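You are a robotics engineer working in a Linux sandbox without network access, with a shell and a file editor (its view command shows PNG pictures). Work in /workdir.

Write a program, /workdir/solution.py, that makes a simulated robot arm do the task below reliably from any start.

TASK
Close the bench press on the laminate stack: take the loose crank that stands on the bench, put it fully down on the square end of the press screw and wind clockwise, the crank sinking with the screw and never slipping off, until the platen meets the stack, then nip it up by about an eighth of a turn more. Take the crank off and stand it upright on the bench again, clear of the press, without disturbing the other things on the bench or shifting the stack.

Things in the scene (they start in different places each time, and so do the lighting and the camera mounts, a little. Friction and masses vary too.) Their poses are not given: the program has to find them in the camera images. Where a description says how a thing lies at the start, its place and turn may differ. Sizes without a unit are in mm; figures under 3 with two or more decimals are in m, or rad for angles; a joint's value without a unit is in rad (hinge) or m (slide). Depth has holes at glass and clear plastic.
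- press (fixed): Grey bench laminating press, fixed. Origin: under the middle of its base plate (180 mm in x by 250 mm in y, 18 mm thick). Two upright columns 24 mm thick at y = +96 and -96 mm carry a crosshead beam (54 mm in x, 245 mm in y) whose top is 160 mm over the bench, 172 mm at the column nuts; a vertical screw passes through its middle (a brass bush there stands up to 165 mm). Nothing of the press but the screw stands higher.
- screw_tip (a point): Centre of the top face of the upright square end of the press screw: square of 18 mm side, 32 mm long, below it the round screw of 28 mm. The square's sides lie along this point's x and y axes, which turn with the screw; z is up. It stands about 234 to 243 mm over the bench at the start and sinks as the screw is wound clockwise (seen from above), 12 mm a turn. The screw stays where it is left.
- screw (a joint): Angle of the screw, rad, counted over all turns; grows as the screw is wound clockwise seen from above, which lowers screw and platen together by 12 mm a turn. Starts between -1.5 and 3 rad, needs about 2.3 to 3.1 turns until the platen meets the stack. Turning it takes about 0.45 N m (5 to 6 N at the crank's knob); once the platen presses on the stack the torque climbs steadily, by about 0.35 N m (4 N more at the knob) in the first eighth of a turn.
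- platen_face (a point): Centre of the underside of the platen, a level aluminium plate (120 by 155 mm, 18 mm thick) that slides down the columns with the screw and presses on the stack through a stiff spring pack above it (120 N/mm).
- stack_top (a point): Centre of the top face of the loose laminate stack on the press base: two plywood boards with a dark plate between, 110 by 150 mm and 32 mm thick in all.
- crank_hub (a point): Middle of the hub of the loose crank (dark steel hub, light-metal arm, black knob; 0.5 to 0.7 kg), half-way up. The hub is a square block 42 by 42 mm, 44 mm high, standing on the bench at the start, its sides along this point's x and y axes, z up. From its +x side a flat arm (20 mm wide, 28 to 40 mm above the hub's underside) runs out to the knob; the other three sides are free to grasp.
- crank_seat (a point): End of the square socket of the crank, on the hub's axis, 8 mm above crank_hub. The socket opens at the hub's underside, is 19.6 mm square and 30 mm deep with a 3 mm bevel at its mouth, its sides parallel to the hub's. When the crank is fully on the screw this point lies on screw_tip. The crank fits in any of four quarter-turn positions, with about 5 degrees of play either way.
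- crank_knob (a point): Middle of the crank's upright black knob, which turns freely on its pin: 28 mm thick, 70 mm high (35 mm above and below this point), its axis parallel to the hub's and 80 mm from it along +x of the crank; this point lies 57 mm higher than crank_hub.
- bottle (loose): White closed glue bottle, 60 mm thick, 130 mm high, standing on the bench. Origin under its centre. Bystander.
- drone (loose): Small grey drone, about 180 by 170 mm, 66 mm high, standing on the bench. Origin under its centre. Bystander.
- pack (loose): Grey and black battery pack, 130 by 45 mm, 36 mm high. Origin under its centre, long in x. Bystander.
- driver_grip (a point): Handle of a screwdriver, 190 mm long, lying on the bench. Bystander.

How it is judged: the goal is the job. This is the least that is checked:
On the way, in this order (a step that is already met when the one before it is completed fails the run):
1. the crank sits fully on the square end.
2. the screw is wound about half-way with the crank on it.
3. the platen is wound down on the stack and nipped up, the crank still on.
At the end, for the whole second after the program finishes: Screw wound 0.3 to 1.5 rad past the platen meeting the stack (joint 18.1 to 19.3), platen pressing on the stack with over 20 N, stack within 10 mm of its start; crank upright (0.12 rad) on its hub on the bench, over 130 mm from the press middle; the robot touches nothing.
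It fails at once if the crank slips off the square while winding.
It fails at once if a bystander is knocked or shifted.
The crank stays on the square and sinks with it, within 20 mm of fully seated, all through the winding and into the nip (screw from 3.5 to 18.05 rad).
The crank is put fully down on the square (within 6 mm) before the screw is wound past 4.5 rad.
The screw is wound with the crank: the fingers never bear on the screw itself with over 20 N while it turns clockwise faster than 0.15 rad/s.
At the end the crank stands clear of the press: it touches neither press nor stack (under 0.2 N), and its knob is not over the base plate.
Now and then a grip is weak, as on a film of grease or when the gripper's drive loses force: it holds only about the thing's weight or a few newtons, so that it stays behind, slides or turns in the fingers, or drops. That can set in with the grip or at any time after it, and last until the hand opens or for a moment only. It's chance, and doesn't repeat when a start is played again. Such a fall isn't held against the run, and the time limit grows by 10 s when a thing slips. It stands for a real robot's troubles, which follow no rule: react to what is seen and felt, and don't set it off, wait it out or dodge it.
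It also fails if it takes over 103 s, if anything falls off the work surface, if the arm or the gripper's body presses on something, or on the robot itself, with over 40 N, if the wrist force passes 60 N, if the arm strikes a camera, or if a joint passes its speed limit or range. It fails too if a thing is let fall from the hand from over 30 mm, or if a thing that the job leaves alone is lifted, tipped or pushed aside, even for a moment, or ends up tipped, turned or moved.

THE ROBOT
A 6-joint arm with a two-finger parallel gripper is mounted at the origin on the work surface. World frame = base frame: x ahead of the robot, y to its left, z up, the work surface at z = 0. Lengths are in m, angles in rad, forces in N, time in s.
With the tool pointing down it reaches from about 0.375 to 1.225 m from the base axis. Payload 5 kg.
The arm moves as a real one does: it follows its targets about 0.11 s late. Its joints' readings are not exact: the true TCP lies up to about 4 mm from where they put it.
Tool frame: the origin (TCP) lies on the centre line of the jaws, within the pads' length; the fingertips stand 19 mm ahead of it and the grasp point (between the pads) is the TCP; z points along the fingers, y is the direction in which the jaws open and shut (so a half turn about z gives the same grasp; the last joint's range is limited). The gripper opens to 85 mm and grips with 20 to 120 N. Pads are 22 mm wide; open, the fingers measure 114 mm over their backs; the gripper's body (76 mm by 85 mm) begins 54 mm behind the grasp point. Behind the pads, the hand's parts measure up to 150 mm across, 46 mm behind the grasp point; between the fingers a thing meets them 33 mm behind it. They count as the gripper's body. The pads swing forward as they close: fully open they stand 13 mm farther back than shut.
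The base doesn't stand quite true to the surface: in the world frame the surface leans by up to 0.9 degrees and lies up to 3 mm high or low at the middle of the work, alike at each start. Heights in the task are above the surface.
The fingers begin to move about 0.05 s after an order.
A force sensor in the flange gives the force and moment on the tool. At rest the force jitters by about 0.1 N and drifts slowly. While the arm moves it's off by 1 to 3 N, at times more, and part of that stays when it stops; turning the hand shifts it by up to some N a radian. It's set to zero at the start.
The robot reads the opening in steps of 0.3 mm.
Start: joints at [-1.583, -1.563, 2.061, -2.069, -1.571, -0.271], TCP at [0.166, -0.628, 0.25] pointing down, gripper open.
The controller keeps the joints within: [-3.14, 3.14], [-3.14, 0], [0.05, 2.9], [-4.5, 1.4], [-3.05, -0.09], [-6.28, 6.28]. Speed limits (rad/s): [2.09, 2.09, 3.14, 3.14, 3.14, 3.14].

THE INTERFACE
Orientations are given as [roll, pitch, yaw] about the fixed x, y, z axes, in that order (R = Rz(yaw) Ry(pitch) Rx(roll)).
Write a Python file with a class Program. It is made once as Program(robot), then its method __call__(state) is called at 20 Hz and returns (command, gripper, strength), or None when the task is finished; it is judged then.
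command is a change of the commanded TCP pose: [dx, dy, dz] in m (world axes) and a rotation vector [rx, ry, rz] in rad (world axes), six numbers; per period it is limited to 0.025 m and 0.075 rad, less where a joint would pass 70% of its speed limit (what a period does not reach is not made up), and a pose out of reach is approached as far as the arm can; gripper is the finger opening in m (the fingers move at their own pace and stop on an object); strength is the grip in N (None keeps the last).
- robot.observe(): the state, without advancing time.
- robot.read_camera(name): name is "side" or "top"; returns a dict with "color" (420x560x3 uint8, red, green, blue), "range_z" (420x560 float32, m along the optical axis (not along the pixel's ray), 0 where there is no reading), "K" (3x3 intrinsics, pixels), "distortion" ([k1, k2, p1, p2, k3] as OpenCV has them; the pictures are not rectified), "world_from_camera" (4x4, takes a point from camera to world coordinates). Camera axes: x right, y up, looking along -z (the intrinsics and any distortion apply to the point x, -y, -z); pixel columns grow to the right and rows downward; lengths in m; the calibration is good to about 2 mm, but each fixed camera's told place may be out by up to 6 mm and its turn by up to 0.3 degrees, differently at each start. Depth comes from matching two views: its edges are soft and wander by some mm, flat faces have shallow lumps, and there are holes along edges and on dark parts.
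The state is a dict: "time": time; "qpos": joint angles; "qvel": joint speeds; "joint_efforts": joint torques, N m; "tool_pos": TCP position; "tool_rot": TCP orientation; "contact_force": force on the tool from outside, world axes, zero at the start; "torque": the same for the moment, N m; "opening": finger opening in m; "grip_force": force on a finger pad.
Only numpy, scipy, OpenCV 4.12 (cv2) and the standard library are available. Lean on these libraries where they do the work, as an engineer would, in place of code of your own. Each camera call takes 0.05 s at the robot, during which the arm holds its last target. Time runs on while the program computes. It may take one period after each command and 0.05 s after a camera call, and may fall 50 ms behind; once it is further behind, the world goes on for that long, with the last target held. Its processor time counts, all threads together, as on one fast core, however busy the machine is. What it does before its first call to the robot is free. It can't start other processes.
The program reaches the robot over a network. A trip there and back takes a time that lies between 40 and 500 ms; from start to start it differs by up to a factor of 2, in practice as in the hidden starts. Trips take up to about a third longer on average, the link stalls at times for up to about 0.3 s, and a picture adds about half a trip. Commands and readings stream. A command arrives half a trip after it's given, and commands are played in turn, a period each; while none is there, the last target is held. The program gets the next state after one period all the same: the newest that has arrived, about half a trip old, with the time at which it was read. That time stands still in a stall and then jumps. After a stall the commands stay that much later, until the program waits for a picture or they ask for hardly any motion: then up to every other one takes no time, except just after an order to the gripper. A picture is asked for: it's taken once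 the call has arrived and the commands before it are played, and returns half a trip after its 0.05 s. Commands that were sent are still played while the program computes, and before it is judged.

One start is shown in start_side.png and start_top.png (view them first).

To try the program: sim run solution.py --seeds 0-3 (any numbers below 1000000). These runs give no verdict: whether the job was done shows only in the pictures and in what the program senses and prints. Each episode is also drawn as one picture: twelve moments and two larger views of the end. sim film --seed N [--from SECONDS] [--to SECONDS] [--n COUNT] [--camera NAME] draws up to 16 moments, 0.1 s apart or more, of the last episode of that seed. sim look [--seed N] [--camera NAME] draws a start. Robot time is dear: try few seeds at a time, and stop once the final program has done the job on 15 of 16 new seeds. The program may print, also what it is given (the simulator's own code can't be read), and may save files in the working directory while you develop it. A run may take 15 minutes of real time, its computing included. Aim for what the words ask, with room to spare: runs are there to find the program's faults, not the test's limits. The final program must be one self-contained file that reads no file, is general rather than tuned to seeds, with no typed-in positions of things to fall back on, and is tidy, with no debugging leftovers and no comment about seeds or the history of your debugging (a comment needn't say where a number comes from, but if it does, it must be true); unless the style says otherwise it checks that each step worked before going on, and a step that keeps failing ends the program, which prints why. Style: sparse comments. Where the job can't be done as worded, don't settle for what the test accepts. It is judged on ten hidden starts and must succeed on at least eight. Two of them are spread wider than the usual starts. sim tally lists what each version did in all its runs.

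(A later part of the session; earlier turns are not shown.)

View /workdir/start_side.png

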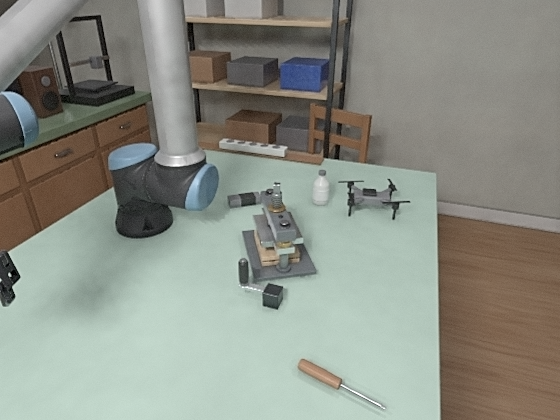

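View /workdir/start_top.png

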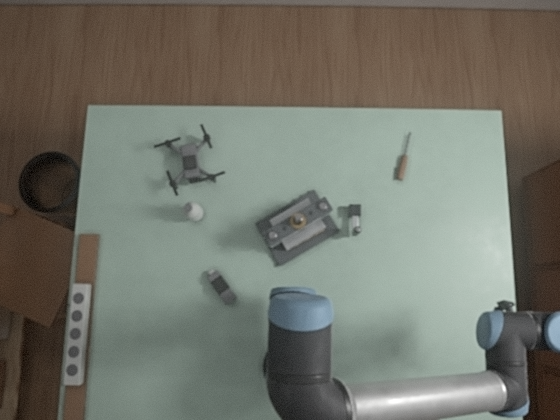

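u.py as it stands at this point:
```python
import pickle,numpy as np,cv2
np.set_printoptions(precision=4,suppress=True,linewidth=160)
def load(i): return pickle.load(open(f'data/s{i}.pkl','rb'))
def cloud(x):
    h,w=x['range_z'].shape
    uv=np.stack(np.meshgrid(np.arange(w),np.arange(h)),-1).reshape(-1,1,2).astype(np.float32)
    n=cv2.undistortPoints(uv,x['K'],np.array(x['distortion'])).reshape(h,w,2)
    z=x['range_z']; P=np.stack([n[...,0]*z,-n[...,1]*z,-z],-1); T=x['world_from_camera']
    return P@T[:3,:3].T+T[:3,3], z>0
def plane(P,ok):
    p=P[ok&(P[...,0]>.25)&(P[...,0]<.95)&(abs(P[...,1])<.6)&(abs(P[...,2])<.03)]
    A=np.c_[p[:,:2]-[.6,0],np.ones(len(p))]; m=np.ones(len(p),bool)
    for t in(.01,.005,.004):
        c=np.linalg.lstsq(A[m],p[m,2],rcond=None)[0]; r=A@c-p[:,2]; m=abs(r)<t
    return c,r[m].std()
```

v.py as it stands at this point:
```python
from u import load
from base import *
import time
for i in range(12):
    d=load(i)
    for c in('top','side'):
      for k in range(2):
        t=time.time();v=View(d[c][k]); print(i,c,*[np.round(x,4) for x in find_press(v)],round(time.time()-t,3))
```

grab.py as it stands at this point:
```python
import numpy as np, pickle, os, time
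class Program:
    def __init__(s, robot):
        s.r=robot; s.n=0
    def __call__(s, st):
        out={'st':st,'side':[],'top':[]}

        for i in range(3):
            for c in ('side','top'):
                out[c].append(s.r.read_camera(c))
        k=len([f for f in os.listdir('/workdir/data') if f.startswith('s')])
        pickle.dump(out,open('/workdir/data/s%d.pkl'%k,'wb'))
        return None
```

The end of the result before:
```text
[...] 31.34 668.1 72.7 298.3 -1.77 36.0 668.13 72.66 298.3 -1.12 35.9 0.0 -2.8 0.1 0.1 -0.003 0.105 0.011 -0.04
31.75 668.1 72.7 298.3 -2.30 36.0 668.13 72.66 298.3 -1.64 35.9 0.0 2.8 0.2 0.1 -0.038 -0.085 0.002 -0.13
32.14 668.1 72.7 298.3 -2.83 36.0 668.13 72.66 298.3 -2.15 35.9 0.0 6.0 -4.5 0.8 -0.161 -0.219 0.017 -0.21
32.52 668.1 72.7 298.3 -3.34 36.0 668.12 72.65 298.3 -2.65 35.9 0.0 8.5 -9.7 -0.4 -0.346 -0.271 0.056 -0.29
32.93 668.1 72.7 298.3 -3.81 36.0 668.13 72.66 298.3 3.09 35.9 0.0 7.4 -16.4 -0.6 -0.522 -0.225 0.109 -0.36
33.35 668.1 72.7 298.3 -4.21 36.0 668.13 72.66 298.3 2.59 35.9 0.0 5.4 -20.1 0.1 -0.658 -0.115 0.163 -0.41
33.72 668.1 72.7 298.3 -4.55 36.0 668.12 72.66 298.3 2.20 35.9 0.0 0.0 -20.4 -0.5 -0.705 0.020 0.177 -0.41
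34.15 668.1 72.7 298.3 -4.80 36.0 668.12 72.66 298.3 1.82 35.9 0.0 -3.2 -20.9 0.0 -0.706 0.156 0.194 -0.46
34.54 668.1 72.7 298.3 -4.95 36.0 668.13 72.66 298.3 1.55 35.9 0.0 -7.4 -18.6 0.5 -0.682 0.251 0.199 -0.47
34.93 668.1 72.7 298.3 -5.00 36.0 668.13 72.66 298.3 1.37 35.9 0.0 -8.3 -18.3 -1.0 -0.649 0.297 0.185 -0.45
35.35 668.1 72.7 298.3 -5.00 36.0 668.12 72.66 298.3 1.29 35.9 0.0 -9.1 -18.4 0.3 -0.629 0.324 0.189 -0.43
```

```bash
cd /workdir; cat > p1.py <<'E'
"""Close the bench press with the loose crank, then stand the crank back on the bench.

The cameras give the rough places and the fingers feel out the square. The crank is held by
its hub and wound with the wrist, whose torque shows where the platen meets the stack.
"""
from collections import deque

import cv2
import numpy as np
from scipy import ndimage
from scipy.spatial import cKDTree
from scipy.spatial.transform import Rotation

DT = 0.05
UP = np.array([0.0, 0.0, 1.0])
QUARTER = np.pi / 2
#CONST

class Failure(Exception):
    """A step that cannot be done."""


def heading(angle):
    return np.array([np.cos(angle), np.sin(angle), 0.0])


def wrap(angle, period=2 * np.pi):
    return (angle + period / 2) % period - period / 2


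def turn(yaw):
    return Rotation.from_rotvec(yaw * UP)


# Solids are intersections of slabs: (normals, lower bounds, upper bounds).
def box(x, y, size_x, size_y, low, high):
    return (np.eye(3), np.array([x - size_x / 2, y - size_y / 2, low]),
            np.array([x + size_x / 2, y + size_y / 2, high]))


def post(x, y, radius, low, high):
    sides = np.array([heading(k * np.pi / 4) for k in range(4)])
    middle = sides @ [x, y, 0]
    return np.vstack([sides, UP]), np.r_[middle - radius, low], np.r_[middle + radius, high]


CRANK = [box(0, 0, 0.042, 0.042, 0, 0.044), box(0.055, 0, 0.07, 0.02, 0.028, 0.04),
         post(0.08, 0, 0.014, 0.04, 0.114)]
PRESS = [box(0, 0, 0.18, 0.25, 0, 0.018), box(0, 0, 0.11, 0.15, 0.018, 0.05),
         box(0, 0, 0.12, 0.155, 0.083, 0.101), box(0, 0, 0.054, 0.245, 0.13, 0.16),
         post(0, 0.096, 0.012, 0, 0.172), post(0, -0.096, 0.012, 0, 0.172),
         post(0, 0, 0.014, 0.1, 0.206), post(0, 0, 0.01, 0.2, 0.238)]


def clusters(points, cell=0.008):
    if not len(points):
        return []
    cells = tuple(((points[:, :2] - points[:, :2].min(0)) / cell).astype(int).T)
    grid = np.zeros([c.max() + 1 for c in cells], bool)
    grid[cells] = True
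    labels, count = ndimage.label(grid, np.ones((3, 3)))
    return [points[labels[cells] == k + 1] for k in range(count)]


class Bench:
    """Frame with the bench top as its plane z = 0, made from z = a x + b y + c in the world."""

    def __init__(self, plane):
        self.plane = plane
        self.rotation = Rotation.from_rotvec([plane[1], -plane[0], 0])
        self.axes = self.rotation.as_matrix()

    def point(self, world):
        return (world - self.plane[2] * UP) @ self.axes


class View:
    """Mean of some depth pictures of one camera, levelled on the bench as that camera sees it."""

    def __init__(self, shots):
        depths = np.array([s["range_z"] for s in shots])
        self.depth = depths.sum(0) / np.maximum((depths > 0).sum(0), 1)
        rows, cols = self.depth.shape
        pixels = np.float32(np.dstack(np.meshgrid(range(cols), range(rows)))).reshape(-1, 1, 2)
        intrinsics, pose = np.asarray(shots[0]["K"]), np.asarray(shots[0]["world_from_camera"])
        slopes = cv2.undistortPoints(pixels, intrinsics, np.asarray(shots[0]["distortion"]))[:, 0]
        rays = np.c_[slopes[:, 0], -slopes[:, 1], -np.ones(len(slopes))] @ pose[:3, :3].T
        self.bench = Bench(self.fit_plane(rays[::11] * self.depth.reshape(-1, 1)[::11] + pose[:3, 3]))
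        self.pixel = 1 / intrinsics[0, 0]
        self.eye = self.bench.point(pose[:3, 3])
        self.rays = (rays @ self.bench.axes).reshape(rows, cols, 3)
        self.cloud = self.eye + self.rays * self.depth[..., None]
        self.points = self.cloud[(self.depth > 0) & self.in_reach(self.cloud)]

    @staticmethod
    def in_reach(p):
        reach = np.hypot(p[..., 0], p[..., 1])
        return (p[..., 0] > 0.1) & (reach > 0.27) & (reach < 1.15) & (p[..., 2] > -0.03) & (p[..., 2] < 0.27)

    def fit_plane(self, points):
        flat = points[self.in_reach(points) & (points[:, 2] < 0.03)]
        design = np.c_[flat[:, :2], np.ones(len(flat))]
        keep = np.ones(len(flat), bool)
        for tolerance in (0.01, 0.005, 0.004, 0.004):
            plane = np.linalg.lstsq(design[keep], flat[keep, 2], rcond=None)[0]
            keep = abs(design @ plane - flat[:, 2]) < tolerance
        return plane

    def render(self, rays, solids, pose):
        axes = turn(pose[2]).as_matrix()
        eye = (self.eye - [pose[0], pose[1], 0]) @ axes
        local = (rays.reshape(-1, 3) @ axes).T
        depth = -eye[2] / local[2]
        for normals, low, high in solids:
            rate, start = normals @ local, normals @ eye
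            a, b = (low - start)[:, None] / rate, (high - start)[:, None] / rate
            enter, leave = np.minimum(a, b).max(0), np.maximum(a, b).min(0)
            depth = np.where(enter < leave, np.minimum(depth, enter), depth)
        return cv2.GaussianBlur(depth.reshape(rays.shape[:2]), (0, 0), 1.0)

    def fit(self, solids, pose, centre, radius):
        """Refine (x, y, yaw) on the pixels that look at a ball round the thing.

        Returns the pose and the share of the thing's pixels that agree with it."""
        sight = turn(pose[2]).apply(centre) + [pose[0], pose[1], 0] - self.eye
        coarse = self.rays[::4, ::4]
        miss = sight @ sight - (coarse @ sight) ** 2 / (coarse ** 2).sum(-1)
        col, row, width, height = 4 * np.array(cv2.boundingRect(np.uint8(miss < radius ** 2)))
        pose = np.array(pose, float)
        if min(width, height) < 12:
            return pose, 0.0
        window = np.s_[row:row + height, col:col + width]
        seen, rays = self.depth[window], self.rays[window]
        rays = rays + self.pixel * np.random.default_rng(0).uniform(-0.4, 0.4, rays.shape)  # anti-aliasing
        steps = np.array([0.002, 0.002, 0.002 / radius])
        for _ in range(6):
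            error = (seen - self.render(rays, solids, pose)).ravel()
            slope = np.array([(self.render(rays, solids, pose + d) - self.render(rays, solids, pose - d)).ravel() / 2
                              for d in np.diag(steps)]).T
            scale = 0.004 + np.linalg.norm(slope, axis=1)
            weight = (seen.ravel() > 0) / scale / (1 + (error / scale / 3) ** 2)
            change = np.linalg.lstsq(slope * weight[:, None], error * weight, rcond=None)[0]
            pose += steps * np.clip(1.3 * change, -2.5, 2.5)
        model = self.render(rays, solids, pose)
        relief = self.render(rays, [], pose) - model
        agree = (abs(seen - model) < 0.006 + 0.25 * relief)[relief > 0.02]
        return pose, agree.mean() if agree.size else 0.0


def guess_press(view):
    for beam in sorted(clusters(view.points[view.points[:, 2] > 0.145]), key=len, reverse=True):
        middle, size, degrees = cv2.minAreaRect(np.float32(beam[:, :2]))
        screw = beam[(beam[:, 2] > 0.19) & (np.linalg.norm(beam[:, :2] - middle, axis=1) < 0.05)]
        if 0.17 < max(size) < 0.3 and min(size) < 0.1 and len(screw) > 10:
            return np.r_[screw[:, :2].mean(0), np.radians(degrees) + QUARTER * (size[0] > size[1])]
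    return None


def guess_crank(view):
    """Poses in which a slim knob has something as high as the hub an arm's length away."""
    points = view.points
    level = cKDTree(points[abs(points[:, 2] - 0.042) < 0.01, :2])
    yaws = np.arange(0, 2 * np.pi, 0.05)
    arms = np.c_[np.cos(yaws), np.sin(yaws)]
    for knob in clusters(points[points[:, 2] > 0.08]):
        if len(knob) < 6 or not 0.09 < knob[:, 2].max() < 0.128 or np.ptp(knob[:, :2], axis=0).max() > 0.06:
            continue
        axis = np.median(knob[:, :2], axis=0)
        hub = level.query_ball_point(axis - 0.08 * arms, 0.022, return_length=True)
        arm = level.query_ball_point(axis - 0.045 * arms, 0.012, return_length=True)
        best = np.argmax(hub + 2 * arm)
        if hub[best] > 20:
            yield np.r_[axis - 0.08 * arms[best], yaws[best]]
E
cat > v.py <<'E'
from u import load
from p1 import *
import time
for i in range(12):
    d=load(i); t=time.process_time()
    T,S=View(d['top']),View(d['side']); t1=time.process_time()
    gt,gs=guess_press(T),guess_press(S)
    pt,a=T.fit(PRESS,gt,[0,0,.12],.16); ps,b=S.fit(PRESS,gs,[0,0,.12],.16);t2=time.process_time()
    print(i,'press',pt,round(a,2),round(b,2),'s-t',(ps-pt)*1e3,'guess',(gt-pt)[:2]*1e3,(gs-ps)[:2]*1e3)
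    for g in guess_crank(T):
        ct,a=T.fit(CRANK,g,[.035,0,.05],.09); off=np.r_[(ps-pt)[:2],0]
        cs,b=S.fit(CRANK,ct+off,[.035,0,.05],.09)
        print('      crank',ct,round(a,2),round(b,2),'s-t',np.round((cs-off-ct)*1e3,1),'g',np.round((g-ct)*1e3), np.round([t1-t,t2-t1,time.process_time()-t2],2),len(list(guess_crank(S))))
E
OMP_NUM_THREADS=1 python3 v.py
```

```text
0 press [0.6724 0.067  2.8379] 0.89 0.89 s-t [-3.8482 -2.7352 16.6947] guess [-0.0471  1.0639] [ 0.2518 -0.0266]
      crank [ 0.5442 -0.3991  2.2913] 0.91 0.87 s-t [-1.2 -2.8  3.1] g [-1.  4.  9.] [0.14 0.2  0.05] 1
1 press [ 0.6722 -0.0729  2.7127] 0.9 0.91 s-t [ 1.7742 -0.5617  3.5181] guess [-0.5955 -0.1547] [ 0.2758 -0.8903]
      crank [0.5125 0.2928 4.1856] 0.87 0.85 s-t [-4.   2.4 -1.2] g [-1.  1. 14.] [0.13 0.22 0.04] 1
2 press [0.5617 0.0552 2.9621] 0.89 0.89 s-t [-5.0602  5.925   4.9521] guess [-5.0077  1.3392] [ 0.3676 -4.334 ]
      crank [ 0.55   -0.3393  2.7792] 0.94 0.93 s-t [ -0.6  -0.8 -20.5] g [ -0.   0. -29.] [0.1  0.18 0.05] 1
3 press [0.5635 0.0737 3.0726] 0.92 0.89 s-t [  5.9465 -13.4911  24.9772] guess [0.2192 1.2318] [0.7511 0.3841]
      crank [0.4666 0.4074 0.368 ] 0.89 0.33 s-t [ 0.4 -2.  51. ] g [ -4.  -1. -18.] [0.09 0.19 0.04] 1
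4 press [ 0.5649 -0.1141  0.1976] 0.91 0.9 s-t [1.3946 4.7677 9.4929] guess [-2.5082  3.3235] [0.1597 0.6644]
      crank [ 0.5013 -0.343   4.6698] 0.91 0.91 s-t [  1.2   2.6 -26.6] g [-2.  1. 30.] [0.09 0.24 0.05] 1
5 press [0.5121 0.0967 3.0493] 0.86 0.87 s-t [-3.9734  1.7455 20.7366] guess [-1.4567  0.0105] [ 0.8127 -1.3982]
      crank [ 0.4371 -0.2533  1.7086] 0.92 0.86 s-t [ 0.6 -3.5  8.3] g [-3.  1. -9.] [0.1  0.2  0.05] 1
6 press [ 0.6522 -0.0192  2.6174] 0.91 0.92 s-t [-2.142   0.1179 17.6713] guess [-2.3889  1.2955] [ 1.4064 -3.2124]
      crank [0.3905 0.3067 6.0139] 0.87 0.75 s-t [-0.5  3.2 12.9] g [ -1.   1. -14.] [0.1  0.23 0.02] 1
7 press [ 0.6567 -0.0588  2.8707] 0.9 0.91 s-t [ 5.4212  5.1241 -9.4277] guess [ 0.1247 -1.0891] [ 1.4923 -1.888 ]
      crank [ 0.4695 -0.2351  2.3653] 0.95 0.89 s-t [-1.5  4.8 41.8] g [ -2.   0. -15.] [0.11 0.18 0.03] 1
8 press [0.4317 0.1827 0.643 ] 0.91 0.87 s-t [ -0.453    0.5991 -12.0377] guess [-0.3713 -0.8632] [-2.487   1.7194]
      crank [ 0.4249 -0.2534  5.186 ] 0.81 0.84 s-t [ -1.9  -5.9 -12.1] g [ -1.   6. -36.] [0.08 0.12 0.03] 1
9 press [ 0.5863 -0.009   0.0669] 0.91 0.91 s-t [-1.4632  1.7859 12.1891] guess [-1.8662  0.6799] [0.2684 0.7781]
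      crank [0.3809 0.2363 1.3375] 0.87 0.79 s-t [ -2.9   2.4 -43.4] g [ 0. -2. 12.] [0.08 0.16 0.04] 1
10 press [ 0.5826 -0.0007  0.4711] 0.91 0.9 s-t [-13.3821  -0.459    1.7341] guess [-3.2053 -1.4529] [ 0.3099 -0.7927]
      crank [ 0.3438 -0.3961  6.2182] 0.95 0.9 s-t [ 1.9 -3.6 36.3] g [ -0.   3. -18.] [0.1  0.15 0.04] 1
11 press [ 0.4681 -0.114   2.2947] 0.93 0.92 s-t [ 6.384  -0.0689 11.4627] guess [-1.6531  2.3931] [ 1.5745 -3.5671]
      crank [0.5047 0.2777 4.1455] 0.83 0.77 s-t [ -3.8   9.6 -10. ] g [-0.  2.  5.] [0.09 0.23 0.03] 1
```

```bash
cd /workdir; cat > const.py <<'E'

SQUARE = 0.018
TIP_HEIGHT = 0.2385
SINK_PER_RAD = 0.012 / (2 * np.pi)
NIP = np.pi / 4
HUB = 0.042
SOCKET_DEPTH = 0.030

HOLD_HEIGHT = 0.030     # TCP over the hub's underside
TRAVEL_HEIGHT = 0.29    # TCP height at which fingers and crank clear the screw
HUB_OPENING = 0.062
PAD_WIDTH = 0.022
WRIST_RANGE = 6.15
SIDE_STIFFNESS = 1200   # N m at the flange per m that a finger is pushed aside
E
cat > p2.py <<'E'


class Arm:
    """Commanded and sensed state of the hand in the bench frame; motions are generators."""

    def __init__(self, bench, state):
        self.bench = bench
        self.yaw = state["tool_rot"][2]
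        self.recent = deque(maxlen=3)
        self.time = None
        self.sense(state)
        self.target = self.position
        self.jaws, self.strength = 0.085, 40
        self.sent = self.target, Rotation.from_euler("xyz", state["tool_rot"])

    def sense(self, state):
        self.fresh = state["time"] != self.time
        self.time = state["time"]
        self.position = self.bench.point(np.asarray(state["tool_pos"]))
        self.true_yaw = self.yaw + wrap(state["tool_rot"][2] - self.yaw)
        self.wrist = state["qpos"][5]
        self.opening = state["opening"]
        self.grip_force = state["grip_force"]
        self.wrench = np.r_[state["contact_force"] @ self.bench.axes, state["torque"] @ self.bench.axes]
        if self.fresh:
            self.recent.append(self.wrench)

    def command(self):
        rotation = self.bench.rotation * Rotation.from_euler("xyz", [np.pi, 0, self.yaw])
        step = np.r_[self.bench.axes @ (self.target - self.sent[0]), (rotation * self.sent[1].inv()).as_rotvec()]
        self.sent = self.target, rotation
        return step, self.jaws, self.strength

    def load(self):
        return np.mean(self.recent, axis=0)

    def at_height(self, height):
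        return np.r_[self.target[:2], height]

    def centred_yaw(self, place):
        """Yaw at which the last joint is in the middle of its range with the hand at place."""
        def shoulder(p):
            return np.arctan2(p[1], p[0]) - np.arcsin(0.174 / np.hypot(p[0], p[1]))
        return self.true_yaw + self.wrist + shoulder(place) - shoulder(self.position)

    def wound_back(self, place, yaw, period):
        """The equivalent yaw that leaves the wrist most clockwise travel."""
        limit = self.centred_yaw(place) + WRIST_RANGE
        return limit - (limit - yaw) % period

    def pause(self, seconds):
        end = self.time + seconds
        while self.time < end:
            yield

    def settle(self):
        end = self.time + 3
        while np.linalg.norm(self.position - self.target) > 0.0006 or abs(self.true_yaw - self.yaw) > 0.008:
            if self.time > end:
                raise Failure("the arm does not reach its target")
            yield

    def move(self, goal, yaw=None, speed=0.42):
        """Go to goal on an arc round the base, without waiting for the arm to catch up."""
        def polar(p, angle):
            return np.array([np.hypot(p[0], p[1]), np.arctan2(p[1], p[0]), p[2], angle])
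        start = polar(self.target, self.yaw)
        span = polar(goal, self.yaw if yaw is None else yaw) - start
        length = np.linalg.norm(span[:3] * [1, start[0] + max(span[0], 0), 1])
        cruise = max(length / speed, abs(span[3]) / 1.45, (abs(span[3]) + abs(span[1]) + abs(span[0])) / 2.0, 2 * DT)
        ramp = np.clip(max(length / cruise / 1.2, abs(span[3]) / cruise / 6), 0.15, 0.4)
        pace = np.convolve(np.ones(int(np.ceil(cruise / DT))), np.ones(int(np.ceil(ramp / DT))))
        for share in np.cumsum(pace) / pace.sum():
            radius, bearing, height, self.yaw = start + share * span
            self.target = radius * heading(bearing) + height * UP
            yield

    def creep(self, direction, distance, felt, lead):
        """Advance until felt(), never more than lead ahead of the readings, which bounds the overshoot."""
        start, gone, end = self.target, 0.0, self.time + 3 + distance / lead
        while not felt():
            done = (self.position - start) @ direction
            if done > distance - 0.0004 or self.time > end:
                return False
            gone = min(distance, gone + lead / 6, max(gone, done + lead))
            self.target = start + gone * direction
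            yield
        return True

    def touch(self, direction, distance):
        """Move sideways; returns how far along direction the TCP was on meeting something, or None."""
        yield from self.settle()
        yield from self.pause(0.12)
        rest = self.load()

        def moment():
            return (rest - self.wrench)[3:] @ np.cross(direction, UP)
        if (yield from self.creep(direction, distance, lambda: moment() > 0.25, 0.003)):
            return self.position @ direction - moment() / SIDE_STIFFNESS
        return None

    def open(self, width):
        self.jaws, end = width, self.time + 3
        while abs(self.opening - width) > 0.003:
            if self.time > end:
                raise Failure("the fingers are stuck")
            yield


class Program:
    def __init__(self, robot):
        self.robot = robot
        self.arm = None
        self.steps = self.job()

    def __call__(self, state):
        if self.arm:
            self.arm.sense(state)
        try:
            next(self.steps)
        except StopIteration:
            return None
        except Failure as why:
            print("Stopped:", why)
            return None
        return self.arm.command()

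    def look(self, name, count=2):
        return View([self.robot.read_camera(name) for _ in range(count)])

    def job(self):
        top, side = self.look("top"), self.look("side", 1)
        pt, _ = top.fit(PRESS, guess_press(top), [0, 0, .12], .16)
        ps, _ = side.fit(PRESS, pt, [0, 0, .12], .16)
        crank, _ = max((top.fit(CRANK, g, [.035, 0, .05], .09) for g in guess_crank(top)), key=lambda f: f[1])
        arm = self.arm = Arm(Bench((top.bench.plane + side.bench.plane) / 2), self.robot.observe())
        self.axis = np.r_[(pt + ps)[:2] / 2, 0]
        yield from self.feel_square()
        note('cam err', (pt - self.axis)[:2] * 1e3, (ps - self.axis)[:2] * 1e3, 'press yaw', pt[2], ps[2])
        hub = np.r_[(crank - pt + self.axis)[:2], 0]
        ahead = heading(crank[2])
        yield from arm.move(arm.at_height(TRAVEL_HEIGHT))
        arm.jaws = 0.02
        reach = (HUB + PAD_WIDTH) / 2
        start = hub - (reach + 0.012) * ahead
        yield from arm.move(start + TRAVEL_HEIGHT * UP, arm.wound_back(hub, crank[2], np.pi))
        yield from arm.move(arm.at_height(0.035))
        note('nudge')
        c = yield from arm.touch(ahead, 0.025)
        yield from arm.settle()
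        yield from arm.pause(.2)
        note('hub x err', (c + reach - hub @ ahead) * 1e3, (arm.position @ ahead - c) * 1e3)
        hub = arm.at_height(0) + reach * ahead
        yield from arm.move(arm.target - 0.004 * ahead)
        yield from arm.open(0.07)
        yield from arm.move(hub + HOLD_HEIGHT * UP)
        yield from arm.settle()
        note('grasp')
        arm.jaws, arm.strength = 0.03, 100
        yield from arm.pause(1)
        rest = arm.load()
        yield from arm.creep(-UP, .003, lambda: arm.wrench[2] - rest[2] > 8, .0006)
        yield from arm.pause(.5)
        note('lift')
        yield from arm.move(arm.at_height(TRAVEL_HEIGHT))
        yield from arm.move(self.axis + TRAVEL_HEIGHT * UP, arm.wound_back(self.axis, self.square, QUARTER))
        yield from arm.move(arm.at_height(TIP_HEIGHT + HOLD_HEIGHT + .008))
        yield from arm.settle()
        yield from arm.pause(.2)
        rest = arm.load()
        note('insert')
        yield from arm.creep(-UP, .05, lambda: arm.wrench[2] - rest[2] > 10, .0015)
        note('inserted', arm.position)
        if arm.position[2] > 0.255:
            return
        arm.target = arm.at_height(arm.position[2] + .0005)
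        yield from arm.pause(.5)
        note('wind')
        yield from arm.move(arm.target - 10.5 * SINK_PER_RAD * UP, arm.yaw - 10.5)
        yield from arm.move(arm.target, arm.yaw + .09)
        yield from arm.settle()
        note('regrip')
        yield from arm.open(HUB_OPENING)
        hold = arm.target
        yield from arm.move(hold + .08 * UP)
        yield from arm.move(arm.target, arm.yaw + 3 * np.pi)
        yield from arm.move(hold)
        yield from arm.settle()
        arm.jaws = .03
        yield from arm.pause(.8)
        note('wind2')
        rest = arm.load()
        for k in range(240):
            arm.yaw -= .04
            arm.target = arm.target - .04 * SINK_PER_RAD * UP
            if arm.load()[5] - rest[5] > .8:
                break
            yield
        yield from arm.pause(.8)

    def feel_square(self):
        """Touch the square from both sides in three directions, for its axis and its turn."""
        arm = self.arm
        gap, corner = 0.05, SQUARE / np.sqrt(2)
        height = (TIP_HEIGHT - 0.002) * UP
        arm.jaws = gap
        yield from arm.move(arm.at_height(TRAVEL_HEIGHT))
        yield from arm.move(self.axis + TRAVEL_HEIGHT * UP, arm.centred_yaw(self.axis) + 2.0)
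        yield from arm.move(self.axis + height, speed=0.15)
        yaws = arm.yaw + np.arange(3) * np.pi / 3
        normals = np.array([heading(yaw + QUARTER) * (-1) ** k for k, yaw in enumerate(yaws)])
        widths, middles = [], []
        for yaw, normal, doubt in zip(yaws, normals, (0.009, 0.008, 0.002)):
            yield from arm.move(self.axis + height + normal * (gap / 2 - corner - doubt), yaw)
            first = yield from arm.touch(normal, 0.03)
            yield from arm.move(arm.target + normal * (first - gap + 2 * corner + 0.0015 - arm.target @ normal))
            second = yield from arm.touch(-normal, 0.015)
            widths.append(gap - first - second)
            middles.append((first - second) / 2)
            used = normals[:len(middles)]
            self.axis = self.axis + np.linalg.lstsq(used, middles - used @ self.axis, rcond=None)[0]
        yield from arm.move(self.axis + height)
        turns = np.arange(0, QUARTER, 0.005)
        skew = turns[:, None] - yaws
        misfit = widths - SQUARE * (abs(np.cos(skew)) + abs(np.sin(skew)))
        best = np.argmin(misfit.std(1))
        self.square = turns[best]
        note('square', self.square, np.array(widths) * 1e3, misfit[best] * 1e3, (middles - normals @ self.axis) * 1e3, self.axis)
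E
cat > tail.py <<'E'


import os
np.set_printoptions(precision=3, suppress=True)
_P = Program
_cur = []
def note(*a):
    print('%.1f' % (_cur[-1].arm.time if _cur[-1].arm else 0), *[round(float(x), 3) if isinstance(x, float) else x for x in a])
class Program(_P):
    def __init__(s, r):
        _P.__init__(s, r); s.log = []; _cur.append(s)
        s.k = len([f for f in os.listdir('/workdir/data') if f.startswith('L')]); np.save('/workdir/data/L%d.npy' % s.k, []); print('log', s.k)
    def __call__(s, st):
        out = _P.__call__(s, st); a = s.arm
        if a: s.log.append(np.r_[a.time, a.target*1e3, a.yaw, a.position*1e3, a.true_yaw, a.opening*1e3, a.grip_force, a.wrench, a.wrist])
        if out is None or len(s.log) % 20 == 0: np.save('/workdir/data/L%d.npy' % s.k, np.array(s.log))
        return out
E
cat > mk.sh <<'E'
sed -e '/#CONST/{r const.py' -e 'd}' p1.py | cat - p2.py > full.py; cat full.py tail.py > dev.py; grep -v '^ *note(' full.py > solution.py
E
cat > show.py <<'E'
import numpy as np,sys
L=np.load(f'data/L{sys.argv[1]}.npy');a,b,n=map(float,sys.argv[2:5])
for r in L[(L[:,0]>=a)&(L[:,0]<=b)][::int(n)]: print(' '.join('%.*f'%(d,x) for d,x in zip([2,1,1,1,2,1,1,2,2,1,0,1,1,1,2,2,3,2],r)))
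E
cat > plot.py <<'E'
import numpy as np,sys,cv2
L=np.load(f'data/L{sys.argv[1]}.npy')
if len(sys.argv)>2: L=L[(L[:,0]>=float(sys.argv[2]))&(L[:,0]<=float(sys.argv[3]))]
C=dict(z=7,yaw=8,open=9,grip=10,fx=11,fy=12,fz=13,mx=14,my=15,mz=16);W,H=1500,125
im=np.full((H*len(C)+20,W+70,3),255,np.uint8);t=L[:,0];X=lambda x:60+(x-t[0])/(t[-1]-t[0])*W
for s in np.arange(np.ceil(t[0]),t[-1],2 if np.ptp(t)>30 else 1):
    cv2.line(im,(int(X(s)),0),(int(X(s)),H*len(C)),(225,)*3);cv2.putText(im,'%d'%s,(int(X(s))-8,H*len(C)+14),0,.4,0)
for i,(k,c) in enumerate(C.items()):
    y=L[:,c];lo,hi=y.min(),y.max()+1e-6
    cv2.polylines(im,[np.int32(np.c_[X(t),(i+1)*H-5-(y-lo)/(hi-lo)*(H-10)])],False,(200,0,0));cv2.line(im,(0,(i+1)*H),(W+70,(i+1)*H),0)
    for s,dy in(('%.2f'%hi,14),(k,H//2),('%.2f'%lo,H-4)):cv2.putText(im,s,(2,i*H+dy),0,.45,0)
cv2.imwrite('a.png',im)
E
sh mk.sh; sim run dev.py --seeds 0; python3 plot.py 0
```

View /workdir/a.png

```text
seed 0: ran (33.67 s, 0.15 s of it while the program computed)
  peaks (forces smoothed over 0.04 s; joint_speed as a share of its limit): {'wrist_N': 14.07, 'joint_speed': 0.44}
  printed:
    log 0
    17.0 square 1.425 [23.667 19.84  25.061] [-0.032 -0.057 -0.11 ] [-0.004 -0.004 -0.004] [0.668 0.071 0.   ]
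    17.0 cam err [ 4.502 -4.169] [ 0.248 -6.879] press yaw 2.838 2.856
    20.1 nudge
    22.0 hub x err -5.161 2.61
    23.9 grasp
    26.1 lift
    Stopped: the arm does not reach its target
seed 0 drawn, picture: /workdir/pics/film_14_0.png
1 run
```

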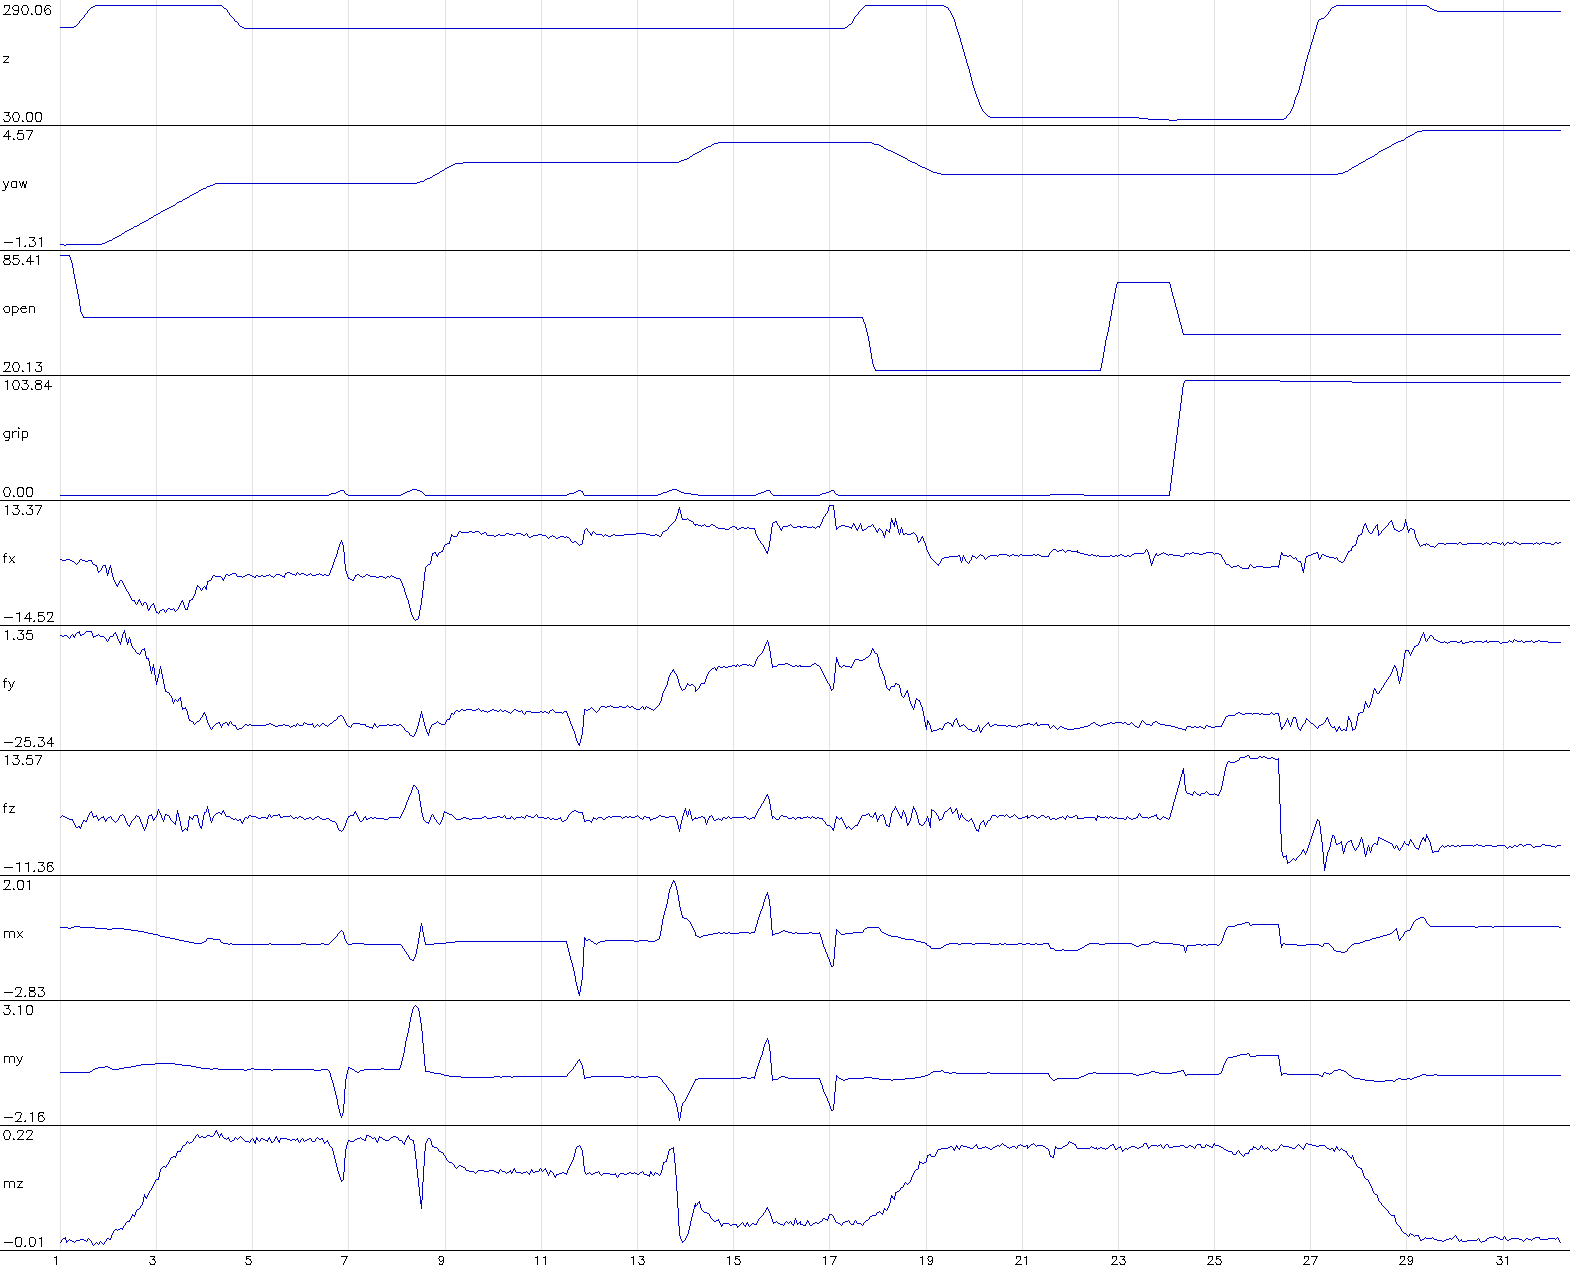

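```bash
cd /workdir; python3 show.py 0 24.8 26.4 2; python3 show.py 0 29 33 6
```

```text
24.84 540.8 -397.0 30.0 2.30 541.0 -397.4 30.39 2.30 40.5 103 1.9 -20.9 5.6 -0.73 -0.08 0.186 -3.19
24.95 540.8 -397.0 29.8 2.30 541.0 -397.4 30.39 2.30 40.5 103 1.8 -21.4 5.0 -0.73 -0.08 0.181 -3.19
25.02 540.8 -397.0 29.8 2.30 541.0 -397.4 30.39 2.30 40.5 103 1.7 -21.1 5.1 -0.73 -0.07 0.185 -3.19
25.14 540.8 -397.0 29.8 2.30 541.0 -397.4 30.39 2.30 40.5 103 1.1 -21.1 6.3 -0.62 0.02 0.182 -3.19
25.24 540.8 -397.0 29.8 2.30 541.0 -397.4 30.36 2.30 40.5 104 -1.0 -18.8 11.5 -0.04 0.60 0.175 -3.19
25.35 540.8 -397.0 29.8 2.30 541.1 -397.4 30.36 2.30 40.5 104 -1.7 -18.6 11.9 0.06 0.71 0.174 -3.19
25.44 540.8 -397.0 29.7 2.30 541.0 -397.4 30.35 2.30 40.5 104 -1.6 -18.2 12.1 0.08 0.74 0.168 -3.19
25.54 540.8 -397.0 29.7 2.30 541.1 -397.4 30.34 2.30 40.5 104 -1.8 -18.0 13.0 0.15 0.82 0.169 -3.19
25.63 540.8 -397.0 29.7 2.30 541.1 -397.4 30.35 2.30 40.5 104 -2.0 -18.0 13.3 0.21 0.86 0.170 -3.19
25.74 540.8 -397.0 29.7 2.30 541.1 -397.4 30.35 2.30 40.5 104 -1.1 -18.0 12.8 0.10 0.73 0.178 -3.19
25.82 540.8 -397.0 29.7 2.30 541.1 -397.4 30.35 2.30 40.5 104 -1.9 -18.1 12.8 0.12 0.77 0.183 -3.19
25.93 540.8 -397.0 29.7 2.30 541.1 -397.4 30.35 2.30 40.5 104 -1.5 -18.3 13.2 0.13 0.77 0.179 -3.19
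26.04 540.8 -397.0 29.7 2.30 541.1 -397.4 30.34 2.30 40.5 104 -1.7 -18.3 13.1 0.14 0.78 0.178 -3.19
26.15 540.8 -397.0 32.6 2.30 541.1 -397.4 30.34 2.30 40.5 104 -1.8 -18.3 12.9 0.14 0.77 0.178 -3.19
26.23 540.8 -397.0 46.9 2.30 541.1 -397.4 30.34 2.30 40.5 104 -1.6 -18.4 12.9 0.14 0.78 0.178 -3.19
26.32 540.8 -397.0 72.6 2.30 541.1 -397.4 30.34 2.30 40.5 104 -1.9 -18.1 12.9 0.14 0.77 0.180 -3.19
29.03 667.9 71.0 278.7 4.57 671.1 -4.9 289.35 4.22 40.5 102 6.6 -3.4 -6.1 -0.10 -0.28 0.010 -4.48
29.35 667.9 71.0 276.5 4.57 667.9 66.2 289.27 4.54 40.5 102 3.8 0.7 -4.2 0.44 -0.08 0.003 -4.70
29.65 667.9 71.0 276.5 4.57 667.3 71.1 276.22 4.57 40.5 102 4.0 -1.3 -7.3 0.03 -0.12 0.001 -4.71
29.93 667.9 71.0 276.5 4.57 667.5 71.1 275.84 4.57 40.5 102 4.1 -1.4 -6.1 0.03 -0.13 0.004 -4.72
30.15 667.9 71.0 276.5 4.57 667.5 71.1 275.84 4.57 40.5 102 3.8 -1.7 -6.1 0.03 -0.13 -0.002 -4.72
30.54 667.9 71.0 276.5 4.57 667.5 71.1 275.84 4.57 40.5 102 4.1 -1.4 -6.1 0.03 -0.12 -0.003 -4.72
30.83 667.9 71.0 276.5 4.57 667.5 71.1 275.83 4.57 40.5 102 4.2 -1.3 -6.2 0.04 -0.13 0.009 -4.72
31.14 667.9 71.0 276.5 4.57 667.5 71.1 275.84 4.57 40.5 102 4.1 -1.2 -6.2 0.03 -0.13 0.002 -4.72
31.43 667.9 71.0 276.5 4.57 667.5 71.1 275.84 4.57 40.5 102 4.1 -1.5 -6.3 0.04 -0.14 -0.001 -4.72
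31.75 667.9 71.0 276.5 4.57 667.5 71.1 275.84 4.57 40.5 102 3.9 -1.1 -6.3 0.03 -0.13 0.008 -4.72
32.05 667.9 71.0 276.5 4.57 667.5 71.1 275.84 4.57 40.5 102 3.9 -1.6 -6.2 0.03 -0.13 0.005 -4.72
```

```bash
cd /workdir; python3 show.py 0 21.3 22.8 1;  python3 show.py 0 23.9 24.2 2; python3 show.py 0 26.5 27.6 3; sim film --seed 0 --from 21.4 --to 24.6 --n 6 --camera side
```

```text
21.30 563.6 -422.5 35.0 2.30 565.6 -424.7 35.00 2.30 20.1 0 1.1 -20.1 0.0 -0.68 -0.03 0.182 -3.19
21.32 563.5 -422.3 35.0 2.30 565.5 -424.6 35.01 2.30 20.1 0 1.4 -20.9 -0.1 -0.69 -0.03 0.185 -3.19
21.39 563.1 -421.9 35.0 2.30 565.1 -424.1 34.99 2.30 20.1 0 1.0 -20.6 0.4 -0.69 -0.03 0.185 -3.19
21.44 562.8 -421.6 35.0 2.30 564.7 -423.8 34.99 2.30 20.1 0 1.0 -20.5 0.5 -0.68 -0.04 0.183 -3.19
21.49 562.5 -421.2 35.0 2.30 564.4 -423.4 34.99 2.30 20.1 0 0.8 -20.5 -0.1 -0.68 -0.03 0.182 -3.19
21.54 562.1 -420.8 35.0 2.30 564.1 -423.0 35.00 2.30 20.1 0 0.9 -20.6 0.2 -0.68 -0.03 0.178 -3.19
21.59 562.1 -420.8 35.0 2.30 563.8 -422.7 34.99 2.30 20.1 1 1.9 -21.5 -0.4 -0.88 -0.24 0.164 -3.19
21.65 562.1 -420.8 35.0 2.30 563.6 -422.5 35.07 2.30 20.1 1 2.6 -20.8 -0.1 -0.86 -0.36 0.162 -3.19
21.68 562.1 -420.8 35.0 2.30 563.4 -422.3 35.09 2.30 20.1 1 2.5 -21.3 -0.5 -0.94 -0.31 0.183 -3.19
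21.74 562.1 -420.8 35.0 2.30 563.1 -421.9 35.09 2.30 20.1 1 2.1 -21.8 -0.2 -0.95 -0.28 0.179 -3.19
21.79 562.1 -420.8 35.0 2.30 562.8 -421.5 35.10 2.30 20.1 1 2.3 -21.1 -0.0 -0.95 -0.28 0.179 -3.19
21.84 562.1 -420.8 35.0 2.30 562.5 -421.2 35.09 2.30 20.1 1 2.5 -21.3 0.2 -0.93 -0.25 0.182 -3.19
21.89 562.1 -420.8 35.0 2.30 562.3 -421.1 35.10 2.30 20.1 1 1.9 -21.6 -0.3 -0.94 -0.25 0.186 -3.19
21.93 562.1 -420.8 35.0 2.30 562.3 -421.0 35.09 2.30 20.1 1 2.2 -21.6 0.4 -0.95 -0.26 0.188 -3.19
21.99 562.1 -420.8 35.0 2.30 562.2 -421.0 35.10 2.30 20.1 1 2.4 -21.8 0.1 -0.95 -0.27 0.194 -3.19
22.04 562.6 -421.3 35.0 2.30 562.2 -421.0 35.09 2.30 20.1 1 2.2 -21.6 0.0 -0.95 -0.27 0.189 -3.19
22.10 563.5 -422.3 35.0 2.30 562.2 -421.0 35.09 2.30 20.1 1 2.0 -21.6 0.4 -0.95 -0.27 0.187 -3.19
22.14 564.4 -423.3 35.0 2.30 562.2 -421.0 35.09 2.30 20.1 1 2.4 -21.6 0.3 -0.95 -0.27 0.180 -3.19
22.15 564.8 -423.8 35.0 2.30 562.2 -421.0 35.09 2.30 20.1 1 1.8 -21.4 -0.1 -0.96 -0.27 0.179 -3.19
22.15 564.8 -423.8 35.0 2.30 562.2 -421.0 35.09 2.30 20.1 1 1.8 -21.4 -0.1 -0.96 -0.27 0.179 -3.19
22.15 564.8 -423.8 35.0 2.30 562.2 -421.0 35.09 2.30 20.1 1 1.8 -21.4 -0.1 -0.96 -0.27 0.179 -3.19
22.15 564.8 -423.8 35.0 2.30 562.2 -421.0 35.09 2.30 20.1 1 1.8 -21.4 -0.1 -0.96 -0.27 0.179 -3.19
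22.39 564.8 -423.8 35.0 2.30 562.5 -421.2 35.00 2.30 20.1 0 1.2 -20.8 -0.1 -0.68 -0.04 0.180 -3.19
22.44 564.8 -423.8 35.0 2.30 562.6 -421.3 35.01 2.30 20.1 0 1.4 -20.4 -0.0 -0.68 -0.04 0.183 -3.19
22.50 564.8 -423.8 35.0 2.30 562.7 -421.5 34.98 2.30 20.1 0 1.0 -20.1 0.1 -0.65 -0.01 0.178 -3.19
22.55 564.8 -423.8 35.0 2.30 563.2 -422.0 34.97 2.30 20.1 0 0.8 -20.5 -0.6 -0.66 -0.02 0.181 -3.19
22.57 564.8 -423.8 35.0 2.30 563.5 -422.2 34.98 2.30 20.1 0 1.1 -20.6 0.4 -0.67 -0.03 0.178 -3.19
22.62 564.8 -423.8 35.0 2.30 564.2 -423.1 35.00 2.30 20.1 0 0.8 -21.1 0.0 -0.70 -0.05 0.181 -3.19
22.69 564.8 -423.8 35.0 2.30 564.6 -423.6 35.02 2.30 28.3 0 0.8 -20.6 0.1 -0.69 -0.04 0.180 -3.19
22.74 564.8 -423.8 35.0 2.30 564.7 -423.7 35.01 2.30 35.9 0 0.9 -20.6 0.2 -0.67 -0.03 0.178 -3.19
22.79 564.8 -423.8 35.0 2.30 564.8 -423.8 35.00 2.30 43.2 0 0.9 -20.3 -0.3 -0.67 -0.03 0.181 -3.19
23.94 540.8 -397.0 30.0 2.30 540.8 -397.0 30.02 2.30 69.9 0 1.8 -20.6 0.2 -0.68 -0.04 0.179 -3.19
24.04 540.8 -397.0 30.0 2.30 540.8 -397.0 30.00 2.30 69.9 0 1.2 -20.7 -0.3 -0.68 -0.04 0.185 -3.19
24.06 540.8 -397.0 30.0 2.30 540.8 -397.0 30.00 2.30 69.9 0 1.2 -20.8 -0.3 -0.68 -0.03 0.182 -3.19
24.06 540.8 -397.0 30.0 2.30 540.8 -397.0 30.00 2.30 69.9 0 1.2 -20.8 -0.3 -0.68 -0.03 0.182 -3.19
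26.52 540.8 -397.0 149.9 2.30 540.2 -396.3 39.11 2.30 40.5 102 1.0 -19.2 -10.1 -0.71 -0.07 0.182 -3.19
26.69 540.8 -397.0 209.9 2.30 540.3 -396.5 77.81 2.30 40.5 102 0.6 -19.0 -9.3 -0.71 -0.08 0.181 -3.19
26.84 540.8 -397.0 261.4 2.30 540.8 -397.0 134.14 2.30 40.5 102 -3.0 -20.7 -6.9 -0.74 -0.09 0.177 -3.19
26.92 540.8 -397.0 287.1 2.30 540.9 -397.1 164.07 2.30 40.5 102 0.8 -19.3 -7.6 -0.72 -0.08 0.188 -3.19
27.14 545.3 -390.7 290.0 2.34 541.2 -397.5 247.50 2.30 40.5 102 1.9 -21.5 -0.4 -0.73 -0.09 0.183 -3.19
27.29 562.8 -365.2 290.0 2.48 540.6 -396.8 262.79 2.30 40.5 102 1.0 -20.1 -11.4 -0.65 -0.00 0.185 -3.19
27.45 586.8 -325.3 290.0 2.69 540.7 -396.9 283.73 2.30 40.5 102 0.6 -21.2 -3.8 -0.83 0.01 0.179 -3.19
27.59 608.0 -284.0 290.0 2.90 544.9 -391.1 289.18 2.34 40.5 102 -0.4 -21.1 -5.6 -1.02 0.15 0.176 -3.21
picture: /workdir/pics/part_0_0.png
```

```bash
cd /workdir; python3 - <<'E'
s=open('p2.py').read()
s=s.replace('> 0.0006 or abs(self.true_yaw - self.yaw) > 0.008','> 0.0025 or abs(self.true_yaw - self.yaw) > 0.015')
s=s.replace('''its target")
            yield
''','''its target")
            yield
        yield from self.pause(0.25)
''').replace('''        yield from self.pause(0.12)
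''','').replace('moment() > 0.25','moment() > 0.15')
s=s.replace('''        start, gone, end = self.target, 0.0, self.time + 3 + distance / lead
''','''        start, origin = self.target, self.position
        gone, end = 0.0, self.time + 3 + distance / lead
''').replace('(self.position - start) @ direction','(self.position - origin) @ direction')
s=s.replace('''        rest = arm.load()
        yield from arm.creep(-UP, .003, lambda: arm.wrench[2] - rest[2] > 8, .0006)
        yield from arm.pause(.5)
''','')
open('p2.py','w').write(s)
E
sh mk.sh; sim run dev.py --seeds 0; python3 plot.py 1 28 99
```

View /workdir/a.png

```text
seed 0: ran (68.08 s, 0.09 s of it while the program computed)
  peaks (forces smoothed over 0.04 s; joint_speed as a share of its limit): {'wrist_N': 11.69, 'joint_speed': 0.46}
  printed:
    log 1
    17.2 square 1.425 [23.682 19.819 25.067] [-0.017 -0.077 -0.103] [-0.011 -0.011 -0.011] [0.668 0.071 0.   ]
    17.2 cam err [ 4.493 -4.161] [ 0.239 -6.871] press yaw 2.838 2.856
    20.2 nudge
    22.4 hub x err -4.899 2.749
    24.3 grasp
    25.4 lift
    29.3 insert
    39.0 inserted [0.668 0.071 0.237]
    39.5 wind
    47.4 regrip
    57.0 wind2
seed 0 drawn, picture: /workdir/pics/film_15_0.png
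1 run
```

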